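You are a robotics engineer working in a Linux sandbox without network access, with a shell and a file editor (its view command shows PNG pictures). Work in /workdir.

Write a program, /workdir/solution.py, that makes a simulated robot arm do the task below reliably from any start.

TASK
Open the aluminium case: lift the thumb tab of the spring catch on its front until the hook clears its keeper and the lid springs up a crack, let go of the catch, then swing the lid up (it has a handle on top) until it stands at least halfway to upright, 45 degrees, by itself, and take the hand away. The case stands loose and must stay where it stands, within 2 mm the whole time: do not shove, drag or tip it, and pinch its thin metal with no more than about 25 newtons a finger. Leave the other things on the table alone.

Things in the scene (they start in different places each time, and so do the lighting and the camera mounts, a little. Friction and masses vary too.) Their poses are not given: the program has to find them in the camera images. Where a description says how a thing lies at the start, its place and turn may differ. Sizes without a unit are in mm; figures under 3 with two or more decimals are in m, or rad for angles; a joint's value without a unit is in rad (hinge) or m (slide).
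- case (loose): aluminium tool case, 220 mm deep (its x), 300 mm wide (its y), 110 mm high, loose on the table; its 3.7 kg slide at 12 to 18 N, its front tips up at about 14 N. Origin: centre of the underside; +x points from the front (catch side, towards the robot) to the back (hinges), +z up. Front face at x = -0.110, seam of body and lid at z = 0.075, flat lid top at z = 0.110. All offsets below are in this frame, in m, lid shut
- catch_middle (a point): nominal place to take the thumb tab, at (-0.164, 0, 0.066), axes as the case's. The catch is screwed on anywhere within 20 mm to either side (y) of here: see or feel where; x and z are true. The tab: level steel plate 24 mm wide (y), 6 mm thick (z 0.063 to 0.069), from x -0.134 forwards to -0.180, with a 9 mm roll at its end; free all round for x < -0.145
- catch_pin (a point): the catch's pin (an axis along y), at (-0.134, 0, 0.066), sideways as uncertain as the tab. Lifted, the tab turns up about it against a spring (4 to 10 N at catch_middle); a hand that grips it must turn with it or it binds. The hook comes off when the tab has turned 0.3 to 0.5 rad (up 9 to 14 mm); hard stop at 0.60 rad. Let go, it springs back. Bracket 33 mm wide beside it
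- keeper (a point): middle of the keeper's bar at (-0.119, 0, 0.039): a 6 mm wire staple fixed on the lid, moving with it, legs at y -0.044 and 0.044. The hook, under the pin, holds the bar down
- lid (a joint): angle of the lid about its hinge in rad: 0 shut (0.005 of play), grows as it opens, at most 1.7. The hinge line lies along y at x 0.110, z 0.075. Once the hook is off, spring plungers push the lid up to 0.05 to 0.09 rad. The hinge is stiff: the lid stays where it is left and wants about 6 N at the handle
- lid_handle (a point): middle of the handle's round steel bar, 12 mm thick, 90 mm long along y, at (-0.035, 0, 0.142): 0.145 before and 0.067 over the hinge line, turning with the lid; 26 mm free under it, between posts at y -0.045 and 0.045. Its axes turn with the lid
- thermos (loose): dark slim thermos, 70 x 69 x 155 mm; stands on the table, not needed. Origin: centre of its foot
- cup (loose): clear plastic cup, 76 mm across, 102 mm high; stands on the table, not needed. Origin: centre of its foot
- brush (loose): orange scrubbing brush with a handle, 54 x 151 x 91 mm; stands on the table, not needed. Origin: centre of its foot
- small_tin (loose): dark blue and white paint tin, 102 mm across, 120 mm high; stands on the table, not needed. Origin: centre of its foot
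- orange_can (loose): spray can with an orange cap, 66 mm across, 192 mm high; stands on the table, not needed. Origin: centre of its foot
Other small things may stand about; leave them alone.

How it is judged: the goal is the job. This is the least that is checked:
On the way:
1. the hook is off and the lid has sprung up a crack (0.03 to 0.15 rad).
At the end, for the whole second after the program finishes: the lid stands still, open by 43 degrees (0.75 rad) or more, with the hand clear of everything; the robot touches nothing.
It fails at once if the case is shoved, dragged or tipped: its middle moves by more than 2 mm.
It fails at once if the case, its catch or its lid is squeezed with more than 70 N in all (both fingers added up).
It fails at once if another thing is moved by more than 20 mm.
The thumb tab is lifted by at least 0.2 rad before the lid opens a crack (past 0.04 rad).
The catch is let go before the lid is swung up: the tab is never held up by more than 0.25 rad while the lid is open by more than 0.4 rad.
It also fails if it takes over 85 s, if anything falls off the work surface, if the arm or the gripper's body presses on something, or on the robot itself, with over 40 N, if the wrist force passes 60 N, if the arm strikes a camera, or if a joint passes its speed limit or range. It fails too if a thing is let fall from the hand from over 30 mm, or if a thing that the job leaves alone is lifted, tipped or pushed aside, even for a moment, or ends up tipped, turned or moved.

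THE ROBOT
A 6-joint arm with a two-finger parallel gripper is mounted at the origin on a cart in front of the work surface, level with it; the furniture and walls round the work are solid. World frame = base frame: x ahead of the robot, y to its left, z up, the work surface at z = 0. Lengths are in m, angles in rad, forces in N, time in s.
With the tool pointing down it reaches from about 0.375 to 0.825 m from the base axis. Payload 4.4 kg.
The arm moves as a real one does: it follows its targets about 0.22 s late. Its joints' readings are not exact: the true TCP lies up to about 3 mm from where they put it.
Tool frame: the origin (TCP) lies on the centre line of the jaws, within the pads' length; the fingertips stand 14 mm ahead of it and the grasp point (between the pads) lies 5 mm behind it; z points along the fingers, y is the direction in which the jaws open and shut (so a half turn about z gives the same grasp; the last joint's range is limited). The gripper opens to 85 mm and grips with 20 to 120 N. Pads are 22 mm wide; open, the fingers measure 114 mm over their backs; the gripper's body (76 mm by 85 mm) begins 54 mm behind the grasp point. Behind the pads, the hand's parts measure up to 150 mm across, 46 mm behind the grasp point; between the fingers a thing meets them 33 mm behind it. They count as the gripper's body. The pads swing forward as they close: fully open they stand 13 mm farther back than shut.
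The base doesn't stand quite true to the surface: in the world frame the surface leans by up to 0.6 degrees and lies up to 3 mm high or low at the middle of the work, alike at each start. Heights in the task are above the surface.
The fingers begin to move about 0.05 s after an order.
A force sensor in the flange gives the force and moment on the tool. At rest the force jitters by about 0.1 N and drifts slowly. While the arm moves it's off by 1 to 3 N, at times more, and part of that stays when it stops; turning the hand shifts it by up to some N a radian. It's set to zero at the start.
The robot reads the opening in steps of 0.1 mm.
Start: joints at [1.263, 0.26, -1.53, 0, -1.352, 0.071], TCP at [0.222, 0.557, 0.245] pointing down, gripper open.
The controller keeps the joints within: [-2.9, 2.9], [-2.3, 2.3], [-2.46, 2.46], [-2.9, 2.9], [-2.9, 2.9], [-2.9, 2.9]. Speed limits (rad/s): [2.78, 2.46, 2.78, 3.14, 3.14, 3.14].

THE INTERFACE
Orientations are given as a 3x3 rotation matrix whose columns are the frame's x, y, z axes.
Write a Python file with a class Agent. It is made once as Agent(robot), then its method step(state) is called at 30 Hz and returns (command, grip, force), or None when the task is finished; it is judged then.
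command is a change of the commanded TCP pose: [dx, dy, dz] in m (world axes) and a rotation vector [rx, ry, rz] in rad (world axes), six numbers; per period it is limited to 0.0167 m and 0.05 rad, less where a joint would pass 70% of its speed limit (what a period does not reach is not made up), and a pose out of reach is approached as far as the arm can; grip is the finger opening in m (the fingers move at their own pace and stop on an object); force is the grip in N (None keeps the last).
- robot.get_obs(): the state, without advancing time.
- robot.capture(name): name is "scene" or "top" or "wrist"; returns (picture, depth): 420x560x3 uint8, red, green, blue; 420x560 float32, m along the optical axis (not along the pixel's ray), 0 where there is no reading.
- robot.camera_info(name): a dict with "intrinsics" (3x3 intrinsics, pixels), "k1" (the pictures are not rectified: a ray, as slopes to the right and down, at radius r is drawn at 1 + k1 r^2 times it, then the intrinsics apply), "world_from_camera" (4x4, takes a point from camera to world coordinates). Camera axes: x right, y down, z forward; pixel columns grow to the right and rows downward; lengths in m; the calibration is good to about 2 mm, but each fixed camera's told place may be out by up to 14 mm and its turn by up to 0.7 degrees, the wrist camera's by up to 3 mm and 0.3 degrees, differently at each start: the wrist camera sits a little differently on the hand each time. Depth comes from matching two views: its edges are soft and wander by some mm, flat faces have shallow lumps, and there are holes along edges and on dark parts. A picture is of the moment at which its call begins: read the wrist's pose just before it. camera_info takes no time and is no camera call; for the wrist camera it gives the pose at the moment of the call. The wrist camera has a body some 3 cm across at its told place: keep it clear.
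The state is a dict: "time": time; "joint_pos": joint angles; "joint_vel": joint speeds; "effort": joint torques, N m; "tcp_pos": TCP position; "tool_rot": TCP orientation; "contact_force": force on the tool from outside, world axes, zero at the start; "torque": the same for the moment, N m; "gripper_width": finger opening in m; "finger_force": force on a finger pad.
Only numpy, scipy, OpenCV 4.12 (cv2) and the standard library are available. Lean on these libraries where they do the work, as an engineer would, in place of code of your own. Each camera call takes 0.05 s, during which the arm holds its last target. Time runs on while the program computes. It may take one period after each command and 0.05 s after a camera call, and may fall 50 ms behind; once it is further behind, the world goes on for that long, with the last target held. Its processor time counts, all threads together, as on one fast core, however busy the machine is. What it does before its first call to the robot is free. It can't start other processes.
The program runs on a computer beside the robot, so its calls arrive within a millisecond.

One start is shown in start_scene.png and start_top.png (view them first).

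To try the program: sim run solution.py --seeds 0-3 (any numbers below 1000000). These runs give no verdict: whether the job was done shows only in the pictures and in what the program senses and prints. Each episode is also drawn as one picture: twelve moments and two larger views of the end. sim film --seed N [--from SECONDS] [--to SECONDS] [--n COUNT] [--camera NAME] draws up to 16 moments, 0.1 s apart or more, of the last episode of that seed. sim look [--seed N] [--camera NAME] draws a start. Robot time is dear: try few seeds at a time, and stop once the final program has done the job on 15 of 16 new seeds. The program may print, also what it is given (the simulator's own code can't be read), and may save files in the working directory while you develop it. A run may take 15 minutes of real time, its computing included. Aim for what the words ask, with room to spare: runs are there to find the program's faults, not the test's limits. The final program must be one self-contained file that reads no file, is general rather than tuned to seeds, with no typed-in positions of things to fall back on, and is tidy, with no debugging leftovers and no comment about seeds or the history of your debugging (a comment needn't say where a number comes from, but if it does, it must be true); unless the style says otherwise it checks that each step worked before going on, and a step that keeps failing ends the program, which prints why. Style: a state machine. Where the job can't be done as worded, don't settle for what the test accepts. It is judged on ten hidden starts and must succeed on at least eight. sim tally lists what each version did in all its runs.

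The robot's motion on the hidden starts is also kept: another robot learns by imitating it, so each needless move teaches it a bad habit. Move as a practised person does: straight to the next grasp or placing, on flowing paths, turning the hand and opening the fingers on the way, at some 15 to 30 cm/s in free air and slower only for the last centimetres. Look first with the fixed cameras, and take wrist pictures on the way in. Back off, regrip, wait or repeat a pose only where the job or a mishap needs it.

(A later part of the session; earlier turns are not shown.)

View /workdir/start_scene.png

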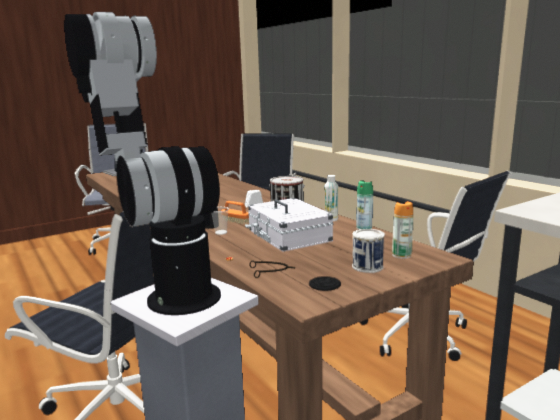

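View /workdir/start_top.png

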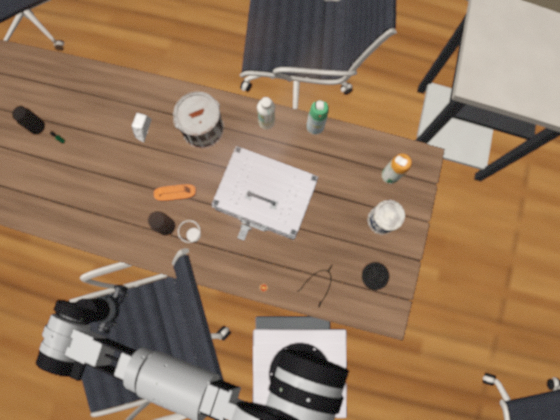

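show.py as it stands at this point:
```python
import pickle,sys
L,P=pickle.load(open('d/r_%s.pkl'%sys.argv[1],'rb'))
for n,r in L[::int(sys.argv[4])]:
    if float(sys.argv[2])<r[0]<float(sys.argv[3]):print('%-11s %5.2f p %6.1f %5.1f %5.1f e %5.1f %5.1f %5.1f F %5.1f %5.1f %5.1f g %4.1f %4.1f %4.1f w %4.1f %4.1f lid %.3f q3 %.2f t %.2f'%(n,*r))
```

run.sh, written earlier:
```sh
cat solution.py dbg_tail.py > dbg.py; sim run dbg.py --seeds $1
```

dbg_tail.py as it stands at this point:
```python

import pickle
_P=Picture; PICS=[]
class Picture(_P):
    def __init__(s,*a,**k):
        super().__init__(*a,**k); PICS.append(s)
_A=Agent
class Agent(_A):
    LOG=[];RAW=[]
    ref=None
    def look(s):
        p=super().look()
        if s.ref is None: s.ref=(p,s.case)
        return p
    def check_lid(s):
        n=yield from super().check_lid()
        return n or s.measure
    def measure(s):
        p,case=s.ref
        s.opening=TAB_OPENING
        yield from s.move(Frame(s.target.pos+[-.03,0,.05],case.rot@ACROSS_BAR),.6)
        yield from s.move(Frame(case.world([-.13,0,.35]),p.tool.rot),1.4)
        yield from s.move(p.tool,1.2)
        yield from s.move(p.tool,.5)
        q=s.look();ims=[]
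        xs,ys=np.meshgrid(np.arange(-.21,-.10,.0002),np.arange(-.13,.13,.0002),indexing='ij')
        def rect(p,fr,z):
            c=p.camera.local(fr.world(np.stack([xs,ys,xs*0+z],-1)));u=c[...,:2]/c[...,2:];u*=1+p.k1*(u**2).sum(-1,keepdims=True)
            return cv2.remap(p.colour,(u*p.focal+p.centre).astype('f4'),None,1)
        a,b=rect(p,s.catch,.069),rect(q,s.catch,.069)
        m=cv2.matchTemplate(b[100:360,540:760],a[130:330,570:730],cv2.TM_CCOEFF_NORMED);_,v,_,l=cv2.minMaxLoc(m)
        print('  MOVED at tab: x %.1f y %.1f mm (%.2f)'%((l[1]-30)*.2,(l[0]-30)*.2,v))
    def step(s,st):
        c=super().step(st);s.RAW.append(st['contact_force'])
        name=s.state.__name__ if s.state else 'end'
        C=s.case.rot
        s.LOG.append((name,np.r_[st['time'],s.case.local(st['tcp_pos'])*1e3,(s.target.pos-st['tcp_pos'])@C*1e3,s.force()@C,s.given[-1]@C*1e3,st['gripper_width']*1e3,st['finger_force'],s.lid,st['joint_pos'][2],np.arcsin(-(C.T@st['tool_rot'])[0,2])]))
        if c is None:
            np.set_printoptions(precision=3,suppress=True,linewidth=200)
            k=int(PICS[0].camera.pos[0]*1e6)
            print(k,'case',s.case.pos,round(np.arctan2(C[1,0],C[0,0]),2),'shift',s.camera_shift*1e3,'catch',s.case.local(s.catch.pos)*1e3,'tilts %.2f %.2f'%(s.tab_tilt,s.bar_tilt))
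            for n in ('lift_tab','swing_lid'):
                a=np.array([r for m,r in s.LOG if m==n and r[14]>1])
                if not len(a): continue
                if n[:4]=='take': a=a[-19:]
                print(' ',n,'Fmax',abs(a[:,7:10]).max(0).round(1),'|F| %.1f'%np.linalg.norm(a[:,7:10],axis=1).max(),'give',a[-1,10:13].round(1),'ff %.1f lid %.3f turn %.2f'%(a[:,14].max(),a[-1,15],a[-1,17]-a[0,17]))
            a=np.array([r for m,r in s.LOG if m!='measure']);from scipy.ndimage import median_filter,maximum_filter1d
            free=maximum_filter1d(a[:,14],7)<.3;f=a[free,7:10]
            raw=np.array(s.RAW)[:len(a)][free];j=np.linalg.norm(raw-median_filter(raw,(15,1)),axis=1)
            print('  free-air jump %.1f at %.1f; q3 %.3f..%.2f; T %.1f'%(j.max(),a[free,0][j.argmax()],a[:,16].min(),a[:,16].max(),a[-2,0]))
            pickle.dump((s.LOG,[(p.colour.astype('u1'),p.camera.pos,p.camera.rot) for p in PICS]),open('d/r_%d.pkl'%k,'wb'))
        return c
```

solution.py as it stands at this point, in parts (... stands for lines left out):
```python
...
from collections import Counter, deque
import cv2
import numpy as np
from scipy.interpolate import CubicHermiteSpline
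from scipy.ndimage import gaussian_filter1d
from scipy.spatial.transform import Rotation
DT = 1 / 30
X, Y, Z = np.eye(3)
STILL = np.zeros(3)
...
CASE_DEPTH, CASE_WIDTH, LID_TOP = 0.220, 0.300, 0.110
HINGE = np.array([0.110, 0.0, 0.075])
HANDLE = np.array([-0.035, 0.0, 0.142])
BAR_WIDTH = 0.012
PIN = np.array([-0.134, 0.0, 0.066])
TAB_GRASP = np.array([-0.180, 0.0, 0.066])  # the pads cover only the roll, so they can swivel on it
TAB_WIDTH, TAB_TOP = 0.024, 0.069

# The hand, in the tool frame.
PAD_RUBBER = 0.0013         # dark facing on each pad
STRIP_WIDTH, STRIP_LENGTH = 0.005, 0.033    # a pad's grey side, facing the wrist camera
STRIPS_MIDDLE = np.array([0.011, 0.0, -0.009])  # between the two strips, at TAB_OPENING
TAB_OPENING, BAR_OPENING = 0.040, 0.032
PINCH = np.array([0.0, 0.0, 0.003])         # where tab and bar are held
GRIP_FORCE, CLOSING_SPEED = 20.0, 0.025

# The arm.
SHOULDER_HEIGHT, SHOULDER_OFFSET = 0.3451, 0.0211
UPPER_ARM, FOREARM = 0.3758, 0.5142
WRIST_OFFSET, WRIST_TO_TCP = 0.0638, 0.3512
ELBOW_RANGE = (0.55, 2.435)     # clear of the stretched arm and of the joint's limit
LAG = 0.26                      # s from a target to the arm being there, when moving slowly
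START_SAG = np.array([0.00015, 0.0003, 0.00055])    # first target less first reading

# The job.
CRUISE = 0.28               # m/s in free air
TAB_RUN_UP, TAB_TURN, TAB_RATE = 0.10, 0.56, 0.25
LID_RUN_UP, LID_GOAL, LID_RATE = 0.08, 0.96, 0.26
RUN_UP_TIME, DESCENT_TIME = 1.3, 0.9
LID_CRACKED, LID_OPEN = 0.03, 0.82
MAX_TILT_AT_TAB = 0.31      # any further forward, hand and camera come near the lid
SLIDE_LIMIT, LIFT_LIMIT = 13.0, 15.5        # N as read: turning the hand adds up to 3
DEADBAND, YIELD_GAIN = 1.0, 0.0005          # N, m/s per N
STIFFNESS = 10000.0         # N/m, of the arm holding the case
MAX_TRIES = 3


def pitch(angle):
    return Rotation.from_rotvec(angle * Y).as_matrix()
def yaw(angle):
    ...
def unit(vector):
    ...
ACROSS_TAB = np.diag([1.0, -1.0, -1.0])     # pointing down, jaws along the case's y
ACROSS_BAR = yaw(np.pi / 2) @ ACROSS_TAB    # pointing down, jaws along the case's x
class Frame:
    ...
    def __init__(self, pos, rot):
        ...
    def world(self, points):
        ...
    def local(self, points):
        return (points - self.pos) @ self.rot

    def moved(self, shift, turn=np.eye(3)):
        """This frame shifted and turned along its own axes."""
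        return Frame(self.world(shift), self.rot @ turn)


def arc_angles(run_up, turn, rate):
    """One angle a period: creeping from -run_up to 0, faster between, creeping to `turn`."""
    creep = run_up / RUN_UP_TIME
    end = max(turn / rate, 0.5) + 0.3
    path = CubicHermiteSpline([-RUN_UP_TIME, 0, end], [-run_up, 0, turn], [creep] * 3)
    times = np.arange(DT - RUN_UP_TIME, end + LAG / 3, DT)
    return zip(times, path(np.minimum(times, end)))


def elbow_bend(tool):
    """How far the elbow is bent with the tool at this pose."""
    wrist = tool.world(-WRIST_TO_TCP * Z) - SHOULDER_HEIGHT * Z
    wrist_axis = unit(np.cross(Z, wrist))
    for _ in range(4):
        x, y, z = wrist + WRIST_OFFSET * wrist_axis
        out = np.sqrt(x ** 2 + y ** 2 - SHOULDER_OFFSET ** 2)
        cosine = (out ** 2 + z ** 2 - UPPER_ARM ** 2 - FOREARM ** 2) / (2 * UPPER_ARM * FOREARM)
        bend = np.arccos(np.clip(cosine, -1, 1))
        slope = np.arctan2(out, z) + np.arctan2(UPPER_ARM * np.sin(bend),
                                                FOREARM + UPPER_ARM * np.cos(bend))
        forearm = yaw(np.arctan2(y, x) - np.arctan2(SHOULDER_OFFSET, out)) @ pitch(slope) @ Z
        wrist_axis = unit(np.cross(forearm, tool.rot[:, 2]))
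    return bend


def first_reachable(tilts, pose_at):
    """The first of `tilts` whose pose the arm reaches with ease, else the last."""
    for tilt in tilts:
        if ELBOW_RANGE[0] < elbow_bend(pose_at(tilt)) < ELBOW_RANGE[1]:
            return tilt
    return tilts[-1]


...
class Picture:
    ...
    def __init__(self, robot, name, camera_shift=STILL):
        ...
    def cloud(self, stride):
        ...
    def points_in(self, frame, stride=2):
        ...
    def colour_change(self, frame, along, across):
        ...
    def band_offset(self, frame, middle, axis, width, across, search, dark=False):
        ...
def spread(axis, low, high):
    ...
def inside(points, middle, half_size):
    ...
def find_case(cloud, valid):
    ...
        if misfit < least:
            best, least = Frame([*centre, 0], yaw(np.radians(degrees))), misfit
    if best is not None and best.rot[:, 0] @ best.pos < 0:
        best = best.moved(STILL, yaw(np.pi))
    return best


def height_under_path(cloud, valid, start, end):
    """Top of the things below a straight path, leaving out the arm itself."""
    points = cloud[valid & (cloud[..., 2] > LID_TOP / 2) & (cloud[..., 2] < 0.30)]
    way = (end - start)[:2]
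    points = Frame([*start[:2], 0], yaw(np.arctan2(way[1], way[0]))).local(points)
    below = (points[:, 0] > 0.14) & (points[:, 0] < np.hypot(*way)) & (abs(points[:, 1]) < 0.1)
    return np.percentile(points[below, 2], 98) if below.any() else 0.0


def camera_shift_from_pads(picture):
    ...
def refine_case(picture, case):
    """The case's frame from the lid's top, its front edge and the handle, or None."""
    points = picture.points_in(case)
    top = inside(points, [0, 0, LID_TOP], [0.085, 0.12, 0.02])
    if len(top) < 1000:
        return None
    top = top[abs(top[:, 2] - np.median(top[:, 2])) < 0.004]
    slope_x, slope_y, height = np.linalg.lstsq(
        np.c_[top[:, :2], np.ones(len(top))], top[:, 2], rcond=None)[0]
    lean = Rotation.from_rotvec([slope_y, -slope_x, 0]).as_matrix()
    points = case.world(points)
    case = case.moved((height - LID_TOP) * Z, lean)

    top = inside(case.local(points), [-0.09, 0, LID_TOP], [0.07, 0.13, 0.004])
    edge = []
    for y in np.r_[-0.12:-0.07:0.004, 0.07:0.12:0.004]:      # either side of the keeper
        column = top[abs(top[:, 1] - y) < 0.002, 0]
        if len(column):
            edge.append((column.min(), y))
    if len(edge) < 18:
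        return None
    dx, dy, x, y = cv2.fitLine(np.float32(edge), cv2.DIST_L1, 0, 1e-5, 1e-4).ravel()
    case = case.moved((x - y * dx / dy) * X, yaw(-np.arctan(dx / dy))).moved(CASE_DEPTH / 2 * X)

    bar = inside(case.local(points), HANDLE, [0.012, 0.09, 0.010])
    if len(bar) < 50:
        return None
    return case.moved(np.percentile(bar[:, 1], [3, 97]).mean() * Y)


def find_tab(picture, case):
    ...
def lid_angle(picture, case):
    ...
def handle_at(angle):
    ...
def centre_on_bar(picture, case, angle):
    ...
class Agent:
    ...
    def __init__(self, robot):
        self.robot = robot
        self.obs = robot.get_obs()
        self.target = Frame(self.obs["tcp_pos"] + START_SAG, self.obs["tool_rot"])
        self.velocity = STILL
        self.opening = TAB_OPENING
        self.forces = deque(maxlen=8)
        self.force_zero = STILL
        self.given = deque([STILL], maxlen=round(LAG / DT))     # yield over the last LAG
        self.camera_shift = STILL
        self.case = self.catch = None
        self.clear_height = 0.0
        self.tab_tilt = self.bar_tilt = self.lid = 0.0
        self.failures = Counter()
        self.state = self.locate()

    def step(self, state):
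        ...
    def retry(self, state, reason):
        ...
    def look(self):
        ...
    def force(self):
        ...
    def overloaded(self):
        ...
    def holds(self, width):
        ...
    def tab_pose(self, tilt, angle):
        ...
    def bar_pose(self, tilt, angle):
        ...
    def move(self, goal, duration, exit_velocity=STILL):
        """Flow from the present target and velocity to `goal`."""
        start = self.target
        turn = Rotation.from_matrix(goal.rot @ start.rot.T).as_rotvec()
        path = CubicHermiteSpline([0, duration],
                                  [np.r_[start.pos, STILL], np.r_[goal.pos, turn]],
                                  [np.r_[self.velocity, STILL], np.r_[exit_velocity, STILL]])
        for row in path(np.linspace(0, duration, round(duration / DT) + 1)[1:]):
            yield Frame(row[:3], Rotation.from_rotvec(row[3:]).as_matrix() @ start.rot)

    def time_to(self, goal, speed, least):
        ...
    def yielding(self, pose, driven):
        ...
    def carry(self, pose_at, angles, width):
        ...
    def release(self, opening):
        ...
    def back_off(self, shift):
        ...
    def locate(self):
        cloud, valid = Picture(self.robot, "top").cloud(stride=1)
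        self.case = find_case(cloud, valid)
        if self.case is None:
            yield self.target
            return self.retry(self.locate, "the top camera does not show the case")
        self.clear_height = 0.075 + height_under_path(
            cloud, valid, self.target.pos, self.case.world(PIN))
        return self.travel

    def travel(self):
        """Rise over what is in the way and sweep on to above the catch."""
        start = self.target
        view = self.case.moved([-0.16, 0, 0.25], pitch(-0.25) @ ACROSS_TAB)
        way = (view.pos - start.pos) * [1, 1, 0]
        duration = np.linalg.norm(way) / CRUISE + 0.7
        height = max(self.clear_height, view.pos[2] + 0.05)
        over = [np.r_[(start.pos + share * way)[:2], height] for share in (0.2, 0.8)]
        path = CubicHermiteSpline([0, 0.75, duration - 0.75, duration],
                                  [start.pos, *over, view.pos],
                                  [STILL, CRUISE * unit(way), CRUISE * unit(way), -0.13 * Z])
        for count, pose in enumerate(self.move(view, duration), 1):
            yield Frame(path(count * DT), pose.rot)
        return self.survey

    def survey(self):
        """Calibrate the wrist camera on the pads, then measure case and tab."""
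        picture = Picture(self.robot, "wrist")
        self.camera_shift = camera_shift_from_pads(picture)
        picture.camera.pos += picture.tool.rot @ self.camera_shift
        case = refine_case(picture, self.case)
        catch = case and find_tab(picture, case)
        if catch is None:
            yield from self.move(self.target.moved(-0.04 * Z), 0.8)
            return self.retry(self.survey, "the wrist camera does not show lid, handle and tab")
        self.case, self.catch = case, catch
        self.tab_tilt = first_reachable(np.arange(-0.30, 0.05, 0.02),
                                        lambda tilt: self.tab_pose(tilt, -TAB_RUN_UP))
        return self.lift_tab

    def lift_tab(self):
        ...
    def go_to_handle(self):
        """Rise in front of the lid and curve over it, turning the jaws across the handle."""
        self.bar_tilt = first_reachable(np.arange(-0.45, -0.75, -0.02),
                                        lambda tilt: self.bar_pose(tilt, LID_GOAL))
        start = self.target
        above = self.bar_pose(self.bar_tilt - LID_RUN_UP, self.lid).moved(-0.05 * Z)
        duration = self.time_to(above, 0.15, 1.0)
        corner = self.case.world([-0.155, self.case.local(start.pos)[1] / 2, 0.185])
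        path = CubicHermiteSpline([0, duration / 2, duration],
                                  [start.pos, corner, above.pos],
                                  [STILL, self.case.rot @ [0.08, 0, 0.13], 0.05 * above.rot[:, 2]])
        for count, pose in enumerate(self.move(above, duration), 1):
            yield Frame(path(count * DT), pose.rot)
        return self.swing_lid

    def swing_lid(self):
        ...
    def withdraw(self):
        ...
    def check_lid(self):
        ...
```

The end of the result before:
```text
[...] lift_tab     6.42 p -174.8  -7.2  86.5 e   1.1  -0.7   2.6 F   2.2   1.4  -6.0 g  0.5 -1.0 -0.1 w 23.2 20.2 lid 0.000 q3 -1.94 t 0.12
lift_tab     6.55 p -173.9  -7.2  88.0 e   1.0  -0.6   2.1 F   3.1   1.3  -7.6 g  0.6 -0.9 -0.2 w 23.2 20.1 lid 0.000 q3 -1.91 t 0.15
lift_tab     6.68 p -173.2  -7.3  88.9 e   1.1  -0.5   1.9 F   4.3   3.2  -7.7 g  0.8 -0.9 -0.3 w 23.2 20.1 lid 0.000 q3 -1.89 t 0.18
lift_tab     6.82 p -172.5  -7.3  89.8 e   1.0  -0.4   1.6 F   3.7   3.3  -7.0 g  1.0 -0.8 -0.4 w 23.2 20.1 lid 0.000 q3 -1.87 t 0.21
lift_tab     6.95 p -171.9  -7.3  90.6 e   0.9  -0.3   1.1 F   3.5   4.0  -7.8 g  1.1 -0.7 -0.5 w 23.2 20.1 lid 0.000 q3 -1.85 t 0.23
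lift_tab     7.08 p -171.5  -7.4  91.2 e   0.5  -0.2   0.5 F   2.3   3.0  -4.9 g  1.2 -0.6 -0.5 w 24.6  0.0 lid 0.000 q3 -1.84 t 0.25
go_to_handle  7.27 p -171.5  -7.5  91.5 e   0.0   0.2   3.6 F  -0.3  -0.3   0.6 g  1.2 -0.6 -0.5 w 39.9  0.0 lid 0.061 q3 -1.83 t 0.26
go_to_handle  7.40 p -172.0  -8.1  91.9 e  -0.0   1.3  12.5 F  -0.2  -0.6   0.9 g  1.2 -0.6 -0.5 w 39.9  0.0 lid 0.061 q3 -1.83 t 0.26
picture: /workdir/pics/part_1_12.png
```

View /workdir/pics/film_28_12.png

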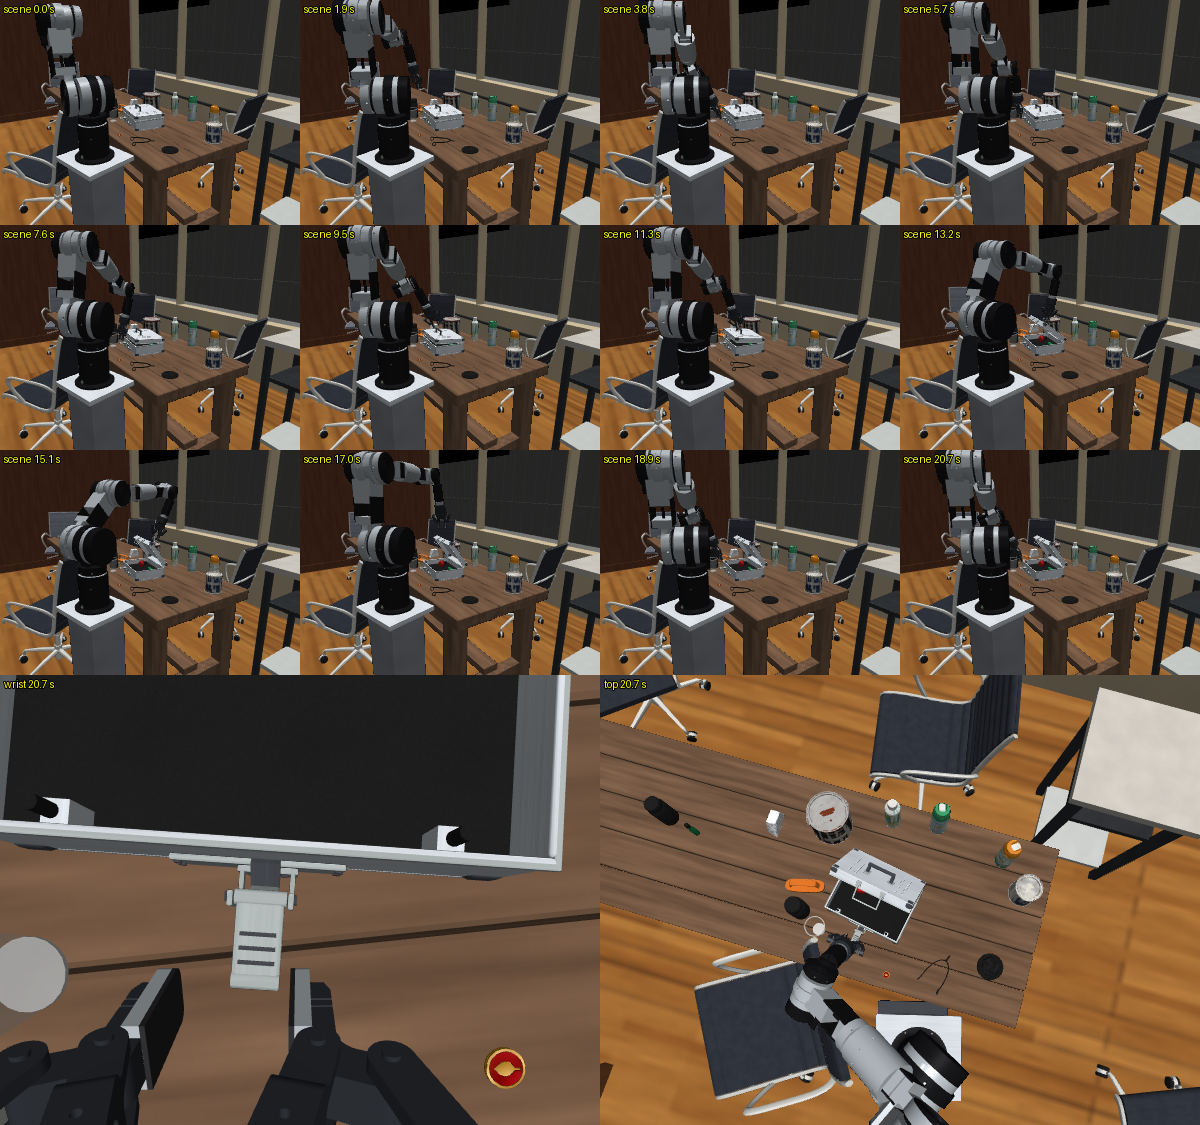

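```bash
cd /workdir; python3 - <<'E'
s=open('solution.py').read()
def rep(a,b):
    global s
    assert a in s,a
    s=s.replace(a,b)
def cut(a,b,new):
    global s
    i=s.index(a);j=s.index(b,i);s=s[:i]+new+s[j:]
rep('1.3, 0.9','1.55, 0.9')
cut('def first_reachable','# ------','''def reachable(tool):
    return ELBOW_RANGE[0] < elbow_bend(tool) < ELBOW_RANGE[1]


def room_around(tool, obstacles):
    """Distance from the hand's axis to the obstacles, but for a few stray points."""
    distances = np.sort(np.linalg.norm(tool.local(obstacles)[:, :2], axis=1))
    return distances[3] if len(distances) > 3 else np.inf


''')
cut('def height_under_path','    way = (end','''def find_obstacles(points, case):
    """The points that stand well above the table, without the case and the raised arm."""
    x, y, z = case.local(points).T
    on_case = (x > -0.21) & (x < 0.14) & (abs(y) < np.where(x < -0.14, 0.06, 0.18))
    return points[(z > 0.09) & (z < 0.30) & ~on_case]


def height_under_path(obstacles, start, end):
    """Top of the obstacles below a straight path, leaving out the hand at its start."""
''')
rep('way[0]))).local(points)','way[0]))).local(obstacles)')
cut('        self.clear_height = 0.075','        return self.travel','''        self.obstacles = find_obstacles(cloud[valid], self.case)
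''')
rep('''self.case = self.catch = None
        self.clear_height = 0.0''','self.case = self.catch = self.obstacles = None')
rep('max(self.clear_height, view.pos[2] + 0.05)','''max(height_under_path(self.obstacles, start.pos, view.pos) + 0.075,
                     view.pos[2] + 0.05)''')
cut('        self.case, self.catch = case, catch','        return self.lift_tab','''        self.obstacles = self.obstacles + case.pos - self.case.pos  # the top camera's error
        self.case, self.catch = case, catch
        for self.tab_tilt in TAB_TILTS:
            entry = self.tab_pose(self.tab_tilt, -TAB_RUN_UP)
            if reachable(entry) and room_around(entry, self.obstacles) > HAND_ROOM:
                break
''')
cut('        self.bar_tilt = first_r','        start = self.target','''        for self.bar_tilt in BAR_TILTS:
            if reachable(self.bar_pose(self.bar_tilt, LID_GOAL)):
                break
''')
rep('MAX_TILT_AT_TAB = ','''TAB_TILTS = np.linspace(-0.26, -0.04, 12)   # the hand's lean on taking hold, best first
BAR_TILTS = np.linspace(-0.45, -0.79, 18)
MAX_TILT_AT_TAB = ''')
rep('GRIP_FORCE, CLOSING_SPEED =','HAND_ROOM = 0.08            # kept free about the hand\'s axis, where the lean allows\nGRIP_FORCE, CLOSING_SPEED =')
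rep('''yaw(-np.arctan(dx / dy))).moved(CASE_DEPTH / 2 * X)''','''yaw(-np.arctan(dx / dy)))
    case = case.moved((CASE_DEPTH / 2 - SOFT_EDGE) * X)''')
rep('HINGE = ','SOFT_EDGE = 0.001           # by this much the lid\'s top ends short in a depth picture\nHINGE = ')
open('solution.py','w').write(s)
s=open('dbg_tail.py').read()
rep("            for n in ('lift","            print('  room',[round(room_around(s.tab_pose(t,-TAB_RUN_UP),s.obstacles),3).item() for t in (-.3,s.tab_tilt)])\n            for n in ('lift")
open('dbg_tail.py','w').write(s)
E
sh run.sh 11-12 | grep -v -e drawn -e printed;sh run.sh 15-18 | grep -v -e drawn -e printed
```

```text
seed 11: ran (21.69 s, 0.11 s of it while the program computed)
  peaks (forces smoothed over 0.04 s; joint_speed as a share of its limit): {'wrist_N': 8.15, 'joint_speed': 0.68}
    The lid stands open by 55 degrees.
      MOVED at tab: x -0.2 y 0.2 mm (1.00)
    265272 case [ 0.565  0.002 -0.002] -0.69 shift [ 2.182 -0.961  1.133] catch [ -0.994 -12.703  -0.856] tilts -0.26 -0.45
      room [0.182, 0.191]
      lift_tab Fmax [5.8 3.4 6.2] |F| 7.9 give [-0.6 -0.3  0.4] ff 20.5 lid 0.000 turn 0.56
      swing_lid Fmax [5.4 5.2 6.2] |F| 8.0 give [ 0.5  0.8 -0.6] ff 20.1 lid 0.068 turn 0.87
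      free-air jump 2.1 at 2.3; q3 -2.375..-0.87; T 16.4
seed 12: ran (21.23 s, 0.12 s of it while the program computed)
  peaks (forces smoothed over 0.04 s; joint_speed as a share of its limit): {'wrist_N': 10.62, 'joint_speed': 0.66}
    The lid stands open by 55 degrees.
      MOVED at tab: x 0.0 y 0.0 mm (1.00)
    269606 case [0.573 0.18  0.003] -0.44 shift [0.398 0.526 0.34 ] catch [ 1.088 -6.993 -0.583] tilts -0.22 -0.45
      room [0.072, 0.083]
      lift_tab Fmax [ 4.5  3.5 10.1] |F| 10.2 give [ 1.3 -0.3 -0.4] ff 20.6 lid 0.000 turn 0.52
      swing_lid Fmax [4.7 5.8 8.4] |F| 10.8 give [ 1.2  1.6 -1. ] ff 20.7 lid 0.062 turn 0.88
      free-air jump 2.2 at 1.5; q3 -2.211..-0.70; T 16.0
2 run
seed 15: ran (21.71 s, 0.06 s of it while the program computed)
  peaks (forces smoothed over 0.04 s; joint_speed as a share of its limit): {'wrist_N': 12.18, 'joint_speed': 0.61}
    The lid stands open by 55 degrees.
      MOVED at tab: x 0.0 y 0.4 mm (1.00)
    276865 case [0.645 0.114 0.003] -0.28 shift [0.679 2.964 0.974] catch [ 1.319  1.714 -1.007] tilts -0.26 -0.69
      room [0.166, 0.171]
      lift_tab Fmax [4.3 4.5 9.4] |F| 9.9 give [ 1.7  0.3 -0.5] ff 20.6 lid 0.000 turn 0.55
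      swing_lid Fmax [5.7 4.9 9.3] |F| 11.8 give [ 1.   0.8 -0.6] ff 20.9 lid 0.058 turn 0.89
      free-air jump 2.8 at 1.6; q3 -2.283..-0.59; T 16.5
seed 16: ran (22.3 s, 0.05 s of it while the program computed)
  peaks (forces smoothed over 0.04 s; joint_speed as a share of its limit): {'wrist_N': 13.49, 'joint_speed': 0.49}
    The lid stands open by 55 degrees.
      MOVED at tab: x 0.0 y 0.0 mm (1.00)
    259018 case [ 0.607 -0.067 -0.001] -0.13 shift [2.525 0.747 1.665] catch [ 0.407  4.009 -0.421] tilts -0.18 -0.57
      room [0.22, 0.264]
      lift_tab Fmax [7.4 1.9 9.6] |F| 10.5 give [0.  0.1 0.1] ff 20.6 lid 0.000 turn 0.48
      swing_lid Fmax [12.3  4.3 11.6] |F| 14.1 give [0.5 1.4 0. ] ff 21.4 lid 0.068 turn 0.88
      free-air jump 2.2 at 8.9; q3 -2.400..-0.57; T 17.1
seed 17: ran (22.02 s, 0.11 s of it while the program computed)
  peaks (forces smoothed over 0.04 s; joint_speed as a share of its limit): {'wrist_N': 9.93, 'joint_speed': 0.61}
    The lid stands open by 55 degrees.
      MOVED at tab: x 0.0 y 0.0 mm (1.00)
    284788 case [ 0.619 -0.049  0.001] -0.45 shift [-0.168  0.947  0.079] catch [ 0.724 21.164 -0.045] tilts -0.26 -0.57
      room [0.252, 0.253]
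      lift_tab Fmax [ 3.7  5.5 10.6] |F| 10.9 give [ 1.4  0.3 -0.4] ff 20.6 lid 0.000 turn 0.55
      swing_lid Fmax [5.7 4.3 8.5] |F| 10.0 give [ 1.4  0.4 -1.4] ff 20.6 lid 0.063 turn 0.88
      free-air jump 3.1 at 1.9; q3 -2.373..-0.57; T 16.8
seed 18: ran (21.58 s)
  peaks (forces smoothed over 0.04 s; joint_speed as a share of its limit): {'wrist_N': 12.85, 'joint_speed': 0.52}
    The lid stands open by 55 degrees.
      MOVED at tab: x 0.0 y 0.0 mm (1.00)
    265421 case [ 0.587  0.13  -0.001] 0.08 shift [ 2.757 -0.18   1.629] catch [ 1.55  18.136 -0.246] tilts -0.18 -0.55
      room [0.211, 0.216]
      lift_tab Fmax [ 5.8  2.4 10.2] |F| 10.8 give [ 0.4 -0.1 -0. ] ff 20.7 lid 0.000 turn 0.48
      swing_lid Fmax [12.2  3.6 11.1] |F| 13.4 give [0.2 0.8 0.6] ff 21.2 lid 0.067 turn 0.88
      free-air jump 2.1 at 1.8; q3 -2.408..-0.60; T 16.4
4 run
```

```bash
cd /workdir; python3 show.py 259018 11.8 16.4 4; echo; python3 show.py 265421 11.2 15.6 4
```

```text
swing_lid   11.85 p  -32.4   0.4 151.5 e  -0.6  -0.4   0.3 F   0.5  -0.1   0.2 g  0.0  0.0  0.0 w 26.7  0.0 lid 0.068 q3 -2.24 t -0.54
swing_lid   11.98 p  -32.2   0.3 152.5 e  -0.2  -0.3   0.3 F  -0.4   0.4  -0.2 g  0.0  0.0  0.0 w 23.4  0.0 lid 0.068 q3 -2.24 t -0.53
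swing_lid   12.12 p  -32.1   0.2 153.1 e   0.2  -0.2   0.6 F  -0.5  -0.2   0.4 g  0.0  0.0  0.0 w 20.0  0.0 lid 0.068 q3 -2.23 t -0.52
swing_lid   12.25 p  -32.0   0.1 153.4 e   0.7  -0.1   1.3 F   0.1   0.2   0.2 g  0.0  0.0  0.0 w 16.8  0.0 lid 0.068 q3 -2.22 t -0.51
swing_lid   12.38 p  -31.7  -0.0 153.9 e   1.3   0.0   2.4 F  -0.3   0.0  -0.1 g  0.0  0.0  0.0 w 13.4  0.0 lid 0.068 q3 -2.21 t -0.51
swing_lid   12.52 p  -31.5  -0.0 154.7 e   2.6   0.0   3.8 F   4.8  -0.4  -7.1 g  0.1 -0.0 -0.1 w 11.0 19.5 lid 0.068 q3 -2.20 t -0.50
swing_lid   12.65 p  -30.6  -0.0 156.4 e   3.8   0.0   4.7 F   8.1  -0.3 -11.6 g  0.6 -0.0 -0.3 w 11.0 19.4 lid 0.068 q3 -2.18 t -0.48
swing_lid   12.78 p  -29.2  -0.0 158.6 e   4.8   0.0   5.8 F   5.9   0.0  -9.7 g  0.8 -0.0 -0.5 w 11.0 19.8 lid 0.068 q3 -2.16 t -0.47
swing_lid   12.92 p  -27.4  -0.1 161.1 e   5.7   0.1   7.0 F  -2.2   2.1  -5.6 g  0.8  0.0 -0.5 w 11.0 20.6 lid 0.068 q3 -2.13 t -0.44
swing_lid   13.05 p  -25.2  -0.0 164.3 e   6.2   0.1   8.2 F -11.2   2.0   0.2 g  0.5  0.1 -0.3 w 11.0 21.4 lid 0.068 q3 -2.09 t -0.42
swing_lid   13.18 p  -22.6  -0.0 168.1 e   6.9   0.2   9.0 F -11.2   1.7   1.2 g  0.3  0.1 -0.1 w 11.0 21.2 lid 0.068 q3 -2.05 t -0.39
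swing_lid   13.32 p  -19.4   0.0 172.6 e   7.5   0.1   9.1 F  -5.7   1.8  -2.6 g  0.3  0.2 -0.1 w 11.0 20.6 lid 0.068 q3 -2.01 t -0.36
swing_lid   13.45 p  -15.6   0.1 177.5 e   8.1   0.1   8.9 F  -0.9   1.0  -5.9 g  0.4  0.2 -0.2 w 11.0 20.2 lid 0.068 q3 -1.96 t -0.32
swing_lid   13.58 p  -11.6   0.1 182.2 e   9.0   0.1   8.9 F   0.9   0.7  -7.2 g  0.5  0.2 -0.3 w 11.0 20.1 lid 0.068 q3 -1.91 t -0.29
swing_lid   13.72 p   -7.4   0.2 186.7 e   9.8   0.0   9.0 F  -1.5   1.1  -6.1 g  0.5  0.2 -0.3 w 11.0 20.3 lid 0.068 q3 -1.85 t -0.25
swing_lid   13.85 p   -2.7   0.2 191.3 e  10.5   0.0   8.9 F  -3.2   1.7  -4.4 g  0.5  0.3 -0.4 w 11.0 20.5 lid 0.068 q3 -1.79 t -0.21
swing_lid   13.98 p    2.4   0.3 196.0 e  11.0  -0.0   8.7 F  -3.4   1.4  -4.0 g  0.5  0.3 -0.4 w 11.0 20.5 lid 0.068 q3 -1.72 t -0.16
swing_lid   14.12 p    7.9   0.4 200.5 e  11.5  -0.1   8.3 F  -3.7   1.7  -4.5 g  0.6  0.3 -0.4 w 11.0 20.5 lid 0.068 q3 -1.65 t -0.12
swing_lid   14.25 p   13.6   0.5 204.9 e  11.8  -0.1   7.8 F  -3.1   2.2  -4.1 g  0.6  0.4 -0.4 w 11.0 20.5 lid 0.068 q3 -1.58 t -0.08
swing_lid   14.38 p   19.5   0.6 209.0 e  12.0  -0.2   7.2 F  -4.2   2.6  -4.0 g  0.6  0.4 -0.5 w 11.0 20.5 lid 0.068 q3 -1.51 t -0.03
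swing_lid   14.52 p   25.5   0.6 212.9 e  12.1  -0.2   6.6 F  -4.4   2.7  -3.6 g  0.6  0.5 -0.5 w 11.0 20.5 lid 0.068 q3 -1.43 t 0.01
swing_lid   14.65 p   31.7   0.7 216.4 e  12.0  -0.2   5.9 F  -4.4   2.4  -2.8 g  0.6  0.5 -0.5 w 11.0 20.5 lid 0.068 q3 -1.36 t 0.06
swing_lid   14.78 p   37.9   0.8 219.6 e  11.8  -0.3   5.3 F  -4.0   2.9  -3.1 g  0.6  0.6 -0.5 w 11.0 20.5 lid 0.068 q3 -1.28 t 0.10
swing_lid   14.92 p   43.9   0.9 222.4 e  11.4  -0.3   4.6 F  -4.4   2.8  -1.7 g  0.6  0.7 -0.5 w 11.0 20.6 lid 0.068 q3 -1.20 t 0.14
swing_lid   15.05 p   49.9   1.0 224.9 e  10.9  -0.3   4.0 F  -4.6   3.2  -2.0 g  0.6  0.7 -0.5 w 11.0 20.6 lid 0.068 q3 -1.12 t 0.18
swing_lid   15.18 p   55.6   1.1 227.0 e  10.2  -0.4   3.4 F  -5.0   3.2  -0.9 g  0.6  0.8 -0.5 w 11.0 20.6 lid 0.068 q3 -1.04 t 0.22
swing_lid   15.32 p   61.1   1.2 228.8 e   9.4  -0.4   2.9 F  -4.7   3.5  -0.7 g  0.6  0.9 -0.5 w 11.0 20.6 lid 0.068 q3 -0.96 t 0.25
swing_lid   15.45 p   66.1   1.3 230.3 e   8.4  -0.4   2.4 F  -5.3   3.3   0.2 g  0.6  0.9 -0.5 w 11.0 20.7 lid 0.068 q3 -0.88 t 0.28
swing_lid   15.58 p   70.6   1.4 231.5 e   7.3  -0.4   2.0 F  -4.7   3.5   1.4 g  0.6  1.0 -0.4 w 11.0 20.7 lid 0.068 q3 -0.81 t 0.31
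swing_lid   15.72 p   74.6   1.5 232.4 e   6.0  -0.3   1.8 F  -5.5   4.0   3.3 g  0.6  1.1 -0.3 w 11.0 20.8 lid 0.068 q3 -0.74 t 0.34
swing_lid   15.85 p   78.0   1.5 233.1 e   4.6  -0.3   1.6 F  -5.9   4.3   3.5 g  0.6  1.3 -0.2 w 11.0 20.9 lid 0.068 q3 -0.68 t 0.36
swing_lid   15.98 p   80.8   1.6 233.6 e   2.7  -0.3   1.4 F  -5.5   3.2   5.6 g  0.5  1.3 -0.0 w 11.0 21.1 lid 0.068 q3 -0.62 t 0.37
withdraw    16.12 p   82.8   1.6 233.7 e   0.6  -0.3   1.3 F  -4.7   2.6   6.5 g  0.5  1.4  0.0 w 12.3  1.1 lid 0.068 q3 -0.58 t 0.39
withdraw    16.25 p   84.0   1.3 232.5 e   1.0   0.1   6.4 F  -0.0  -0.0  -1.1 g  0.5  1.4  0.0 w 31.1  0.0 lid 0.068 q3 -0.57 t 0.39
withdraw    16.38 p   83.4   1.1 232.8 e   7.3   0.2  20.2 F  -0.2   0.0  -1.7 g  0.5  1.4  0.0 w 32.0  0.0 lid 0.068 q3 -0.57 t 0.39

swing_lid   11.32 p  -32.3   0.7 152.3 e  -0.2  -0.7   0.3 F   0.0   0.3   0.3 g  0.0  0.0  0.0 w 23.4  0.0 lid 0.067 q3 -2.25 t -0.51
swing_lid   11.45 p  -32.1   0.4 152.9 e   0.2  -0.4   0.7 F  -0.2   0.1  -0.2 g  0.0  0.0  0.0 w 20.0  0.0 lid 0.067 q3 -2.24 t -0.50
swing_lid   11.58 p  -32.0   0.2 153.2 e   0.7  -0.2   1.4 F  -0.1  -0.1  -0.3 g  0.0  0.0  0.0 w 16.8  0.0 lid 0.067 q3 -2.23 t -0.49
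swing_lid   11.72 p  -31.7   0.0 153.8 e   1.3  -0.0   2.4 F   0.1  -0.1   0.2 g  0.0  0.0  0.0 w 13.4  0.0 lid 0.067 q3 -2.22 t -0.49
swing_lid   11.85 p  -31.5  -0.0 154.7 e   2.6   0.0   3.8 F   3.8   0.7  -7.4 g  0.1  0.0 -0.1 w 11.0 19.5 lid 0.067 q3 -2.21 t -0.48
swing_lid   11.98 p  -30.6  -0.0 156.3 e   3.8   0.1   4.7 F   7.5   1.2 -10.9 g  0.5  0.1 -0.3 w 11.0 19.4 lid 0.067 q3 -2.20 t -0.46
swing_lid   12.12 p  -29.2  -0.1 158.5 e   4.7   0.2   5.8 F   4.2   2.0  -8.5 g  0.7  0.1 -0.4 w 11.0 19.8 lid 0.067 q3 -2.17 t -0.45
swing_lid   12.25 p  -27.4  -0.1 161.2 e   5.5   0.3   7.0 F  -2.8   2.8  -5.3 g  0.7  0.2 -0.4 w 11.0 20.6 lid 0.067 q3 -2.14 t -0.43
swing_lid   12.38 p  -25.2  -0.1 164.4 e   6.1   0.4   8.1 F -11.6   3.3   0.5 g  0.4  0.3 -0.2 w 11.0 21.2 lid 0.067 q3 -2.11 t -0.40
swing_lid   12.52 p  -22.6  -0.1 168.1 e   6.8   0.4   8.9 F -11.1   3.0   0.8 g  0.2  0.4 -0.0 w 11.0 20.9 lid 0.067 q3 -2.07 t -0.37
swing_lid   12.65 p  -19.4  -0.0 172.7 e   7.5   0.4   9.0 F  -5.7   1.0  -3.7 g  0.2  0.4 -0.0 w 11.0 20.4 lid 0.067 q3 -2.02 t -0.34
swing_lid   12.78 p  -15.8  -0.0 177.5 e   8.1   0.4   8.9 F  -1.4   0.1  -6.5 g  0.2  0.4 -0.1 w 11.0 20.0 lid 0.067 q3 -1.97 t -0.31
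swing_lid   12.92 p  -11.8   0.0 182.1 e   9.0   0.3   8.9 F   0.0  -0.2  -7.0 g  0.3  0.4 -0.2 w 11.0 20.0 lid 0.067 q3 -1.92 t -0.27
swing_lid   13.05 p   -7.6   0.0 186.7 e   9.8   0.3   9.0 F  -2.5   0.4  -5.0 g  0.4  0.4 -0.2 w 11.0 20.2 lid 0.067 q3 -1.86 t -0.23
swing_lid   13.18 p   -2.9   0.1 191.3 e  10.5   0.3   9.0 F  -4.1  -0.0  -3.7 g  0.4  0.4 -0.2 w 11.0 20.3 lid 0.067 q3 -1.80 t -0.19
swing_lid   13.32 p    2.1   0.1 196.0 e  11.0   0.3   8.7 F  -4.4   0.4  -2.8 g  0.4  0.4 -0.2 w 11.0 20.3 lid 0.067 q3 -1.73 t -0.14
swing_lid   13.45 p    7.6   0.1 200.6 e  11.5   0.2   8.3 F  -4.7   0.7  -2.9 g  0.4  0.4 -0.2 w 11.0 20.3 lid 0.067 q3 -1.66 t -0.10
swing_lid   13.58 p   13.2   0.2 205.0 e  11.8   0.2   7.8 F  -4.5   0.3  -2.6 g  0.4  0.4 -0.2 w 11.0 20.3 lid 0.067 q3 -1.59 t -0.06
swing_lid   13.72 p   19.1   0.2 209.1 e  12.1   0.1   7.3 F  -5.1   0.7  -2.2 g  0.4  0.4 -0.2 w 11.0 20.3 lid 0.067 q3 -1.52 t -0.01
swing_lid   13.85 p   25.2   0.3 213.0 e  12.2   0.1   6.7 F  -5.7   0.7  -2.2 g  0.4  0.4 -0.2 w 11.0 20.3 lid 0.067 q3 -1.44 t 0.03
swing_lid   13.98 p   31.3   0.3 216.6 e  12.1   0.0   6.0 F  -4.9   1.1  -1.4 g  0.4  0.4 -0.2 w 11.0 20.4 lid 0.067 q3 -1.37 t 0.08
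swing_lid   14.12 p   37.4   0.4 219.8 e  11.9  -0.0   5.4 F  -5.8   0.2  -0.5 g  0.3  0.4 -0.2 w 11.0 20.4 lid 0.067 q3 -1.29 t 0.12
swing_lid   14.25 p   43.5   0.5 222.6 e  11.5  -0.1   4.7 F  -5.8   1.0  -0.2 g  0.3  0.4 -0.2 w 11.0 20.4 lid 0.067 q3 -1.21 t 0.16
swing_lid   14.38 p   49.5   0.5 225.1 e  11.0  -0.1   4.1 F  -6.2   1.5   0.3 g  0.3  0.4 -0.1 w 11.0 20.4 lid 0.067 q3 -1.13 t 0.20
swing_lid   14.52 p   55.2   0.6 227.3 e  10.3  -0.1   3.5 F  -6.1   1.6   0.3 g  0.3  0.5 -0.1 w 11.0 20.4 lid 0.067 q3 -1.05 t 0.24
swing_lid   14.65 p   60.6   0.6 229.1 e   9.4  -0.1   3.0 F  -6.3   2.7   1.2 g  0.3  0.5 -0.0 w 11.0 20.4 lid 0.067 q3 -0.98 t 0.27
swing_lid   14.78 p   65.6   0.7 230.6 e   8.5  -0.1   2.6 F  -6.9   1.8   0.6 g  0.3  0.6  0.0 w 11.0 20.5 lid 0.067 q3 -0.90 t 0.30
swing_lid   14.92 p   70.2   0.7 231.8 e   7.3  -0.1   2.2 F  -6.0   2.2   2.4 g  0.3  0.6  0.1 w 11.0 20.5 lid 0.067 q3 -0.83 t 0.33
swing_lid   15.05 p   74.2   0.8 232.7 e   6.1  -0.1   2.0 F  -7.1   2.3   3.9 g  0.2  0.7  0.2 w 11.0 20.6 lid 0.067 q3 -0.76 t 0.36
swing_lid   15.18 p   77.6   0.8 233.4 e   4.7  -0.1   1.8 F  -6.4   2.3   4.6 g  0.2  0.7  0.4 w 11.0 20.7 lid 0.067 q3 -0.70 t 0.38
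swing_lid   15.32 p   80.3   0.9 233.9 e   2.8  -0.1   1.6 F  -6.4   2.5   6.3 g  0.2  0.8  0.6 w 11.0 20.8 lid 0.067 q3 -0.65 t 0.39
withdraw    15.45 p   82.4   0.9 234.1 e   0.7  -0.1   1.5 F  -6.3   1.5   7.3 g  0.2  0.8  0.6 w 12.3  1.2 lid 0.067 q3 -0.62 t 0.41
withdraw    15.58 p   83.6   0.6 233.2 e   1.1   0.2   6.2 F  -1.9   0.1   2.2 g  0.2  0.8  0.6 w 31.1  0.0 lid 0.067 q3 -0.60 t 0.41
```

```bash
cd /workdir; python3 - <<'E'
s=open('solution.py').read()
i=s.index('def arc_angles');j=s.index('def elbow_bend')
s=s[:i]+'''def arc_angles(run_up, turn, rate):
    """(time, angle) for each period: a creep from -run_up to 0, then smoothly on to `turn`."""
    creep = run_up / RUN_UP_TIME
    end = max(turn / rate, 0.5) + 0.3
    times = np.arange(DT - RUN_UP_TIME, end + LAG / 3, DT)
    share = np.clip(times / end, 0, 1)
    least_jerk = share ** 3 * (10 - 15 * share + 6 * share ** 2)
    return zip(times, creep * np.minimum(times, end) + (turn - creep * end) * least_jerk)


'''+s[j:]
s=s.replace('1.0, 0.0005 ','1.0, 0.0003 ')
open('solution.py','w').write(s)
E
sh run.sh 15-18 | grep -v -e drawn -e printed -e room; sh run.sh 0 | grep -v -e drawn -e printed
```

```text
seed 15: ran (21.72 s, 0.07 s of it while the program computed)
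  peaks (forces smoothed over 0.04 s; joint_speed as a share of its limit): {'wrist_N': 10.91, 'joint_speed': 0.61}
    The lid stands open by 55 degrees.
      MOVED at tab: x 0.0 y 0.4 mm (1.00)
    276865 case [0.645 0.114 0.003] -0.28 shift [0.679 2.964 0.974] catch [ 1.319  1.714 -1.006] tilts -0.26 -0.69
      lift_tab Fmax [5.6 4.8 9.8] |F| 11.4 give [ 1.8  0.4 -0.6] ff 20.6 lid 0.000 turn 0.55
      swing_lid Fmax [5.2 6.8 8.7] |F| 10.4 give [ 1.1  1.  -0.6] ff 20.5 lid 0.058 turn 0.89
      free-air jump 2.8 at 1.6; q3 -2.283..-0.59; T 16.5
seed 16: ran (22.34 s, 0.09 s of it while the program computed)
  peaks (forces smoothed over 0.04 s; joint_speed as a share of its limit): {'wrist_N': 10.71, 'joint_speed': 0.49}
    The lid stands open by 55 degrees.
      MOVED at tab: x 0.0 y 0.0 mm (1.00)
    259018 case [ 0.607 -0.067 -0.001] -0.13 shift [2.525 0.747 1.665] catch [ 0.407  4.009 -0.421] tilts -0.18 -0.57
      lift_tab Fmax [7.3 2.  9.8] |F| 9.8 give [ 0.5  0.2 -0. ] ff 20.6 lid 0.000 turn 0.49
      swing_lid Fmax [ 7.3  4.8 10. ] |F| 11.6 give [0.6 1.3 0.1] ff 20.7 lid 0.068 turn 0.88
      free-air jump 2.2 at 8.9; q3 -2.400..-0.57; T 17.1
seed 17: ran (22.02 s, 0.11 s of it while the program computed)
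  peaks (forces smoothed over 0.04 s; joint_speed as a share of its limit): {'wrist_N': 12.05, 'joint_speed': 0.61}
    The lid stands open by 55 degrees.
      MOVED at tab: x 0.0 y 0.0 mm (1.00)
    284788 case [ 0.619 -0.049  0.002] -0.45 shift [-0.168  0.947  0.079] catch [ 0.679 21.164 -0.066] tilts -0.26 -0.57
      lift_tab Fmax [ 5.8  5.2 11.3] |F| 12.2 give [ 1.5  0.4 -0.4] ff 20.7 lid 0.000 turn 0.55
      swing_lid Fmax [ 6.   4.5 11.3] |F| 12.2 give [ 1.4  0.6 -1.4] ff 20.4 lid 0.063 turn 0.89
      free-air jump 3.1 at 1.9; q3 -2.373..-0.57; T 16.8
seed 18: ran (21.74 s, 0.16 s of it while the program computed)
  peaks (forces smoothed over 0.04 s; joint_speed as a share of its limit): {'wrist_N': 10.68, 'joint_speed': 0.52}
    The lid stands open by 55 degrees.
      MOVED at tab: x 0.0 y 0.0 mm (1.00)
    265421 case [ 0.587  0.13  -0.001] 0.08 shift [ 2.757 -0.18   1.629] catch [ 1.55  18.136 -0.246] tilts -0.18 -0.55
      lift_tab Fmax [ 6.2  2.3 10.7] |F| 10.8 give [ 0.7  0.1 -0.1] ff 20.7 lid 0.000 turn 0.48
      swing_lid Fmax [7.6 3.7 9. ] |F| 10.2 give [0.2 0.9 0.7] ff 20.5 lid 0.067 turn 0.88
      free-air jump 2.1 at 1.8; q3 -2.408..-0.60; T 16.4
4 run
seed 0: ran (22.1 s, 0.12 s of it while the program computed)
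  peaks (forces smoothed over 0.04 s; joint_speed as a share of its limit): {'wrist_N': 11.71, 'joint_speed': 0.49}
    The lid stands open by 55 degrees.
      MOVED at tab: x 0.0 y 0.0 mm (1.00)
    298060 case [0.596 0.012 0.   ] 0.01 shift [ 2.428 -0.734  1.325] catch [ 0.728 10.962 -1.233] tilts -0.16 -0.53
      room [0.217, 0.262]
      lift_tab Fmax [ 6.8  2.2 13.5] |F| 13.6 give [ 0.9 -0.2 -0.2] ff 20.8 lid 0.000 turn 0.47
      swing_lid Fmax [7.4 3.3 9.8] |F| 11.4 give [0.5 0.8 0.3] ff 20.7 lid 0.063 turn 0.89
      free-air jump 2.3 at 1.8; q3 -2.408..-0.58; T 16.9
1 run
```

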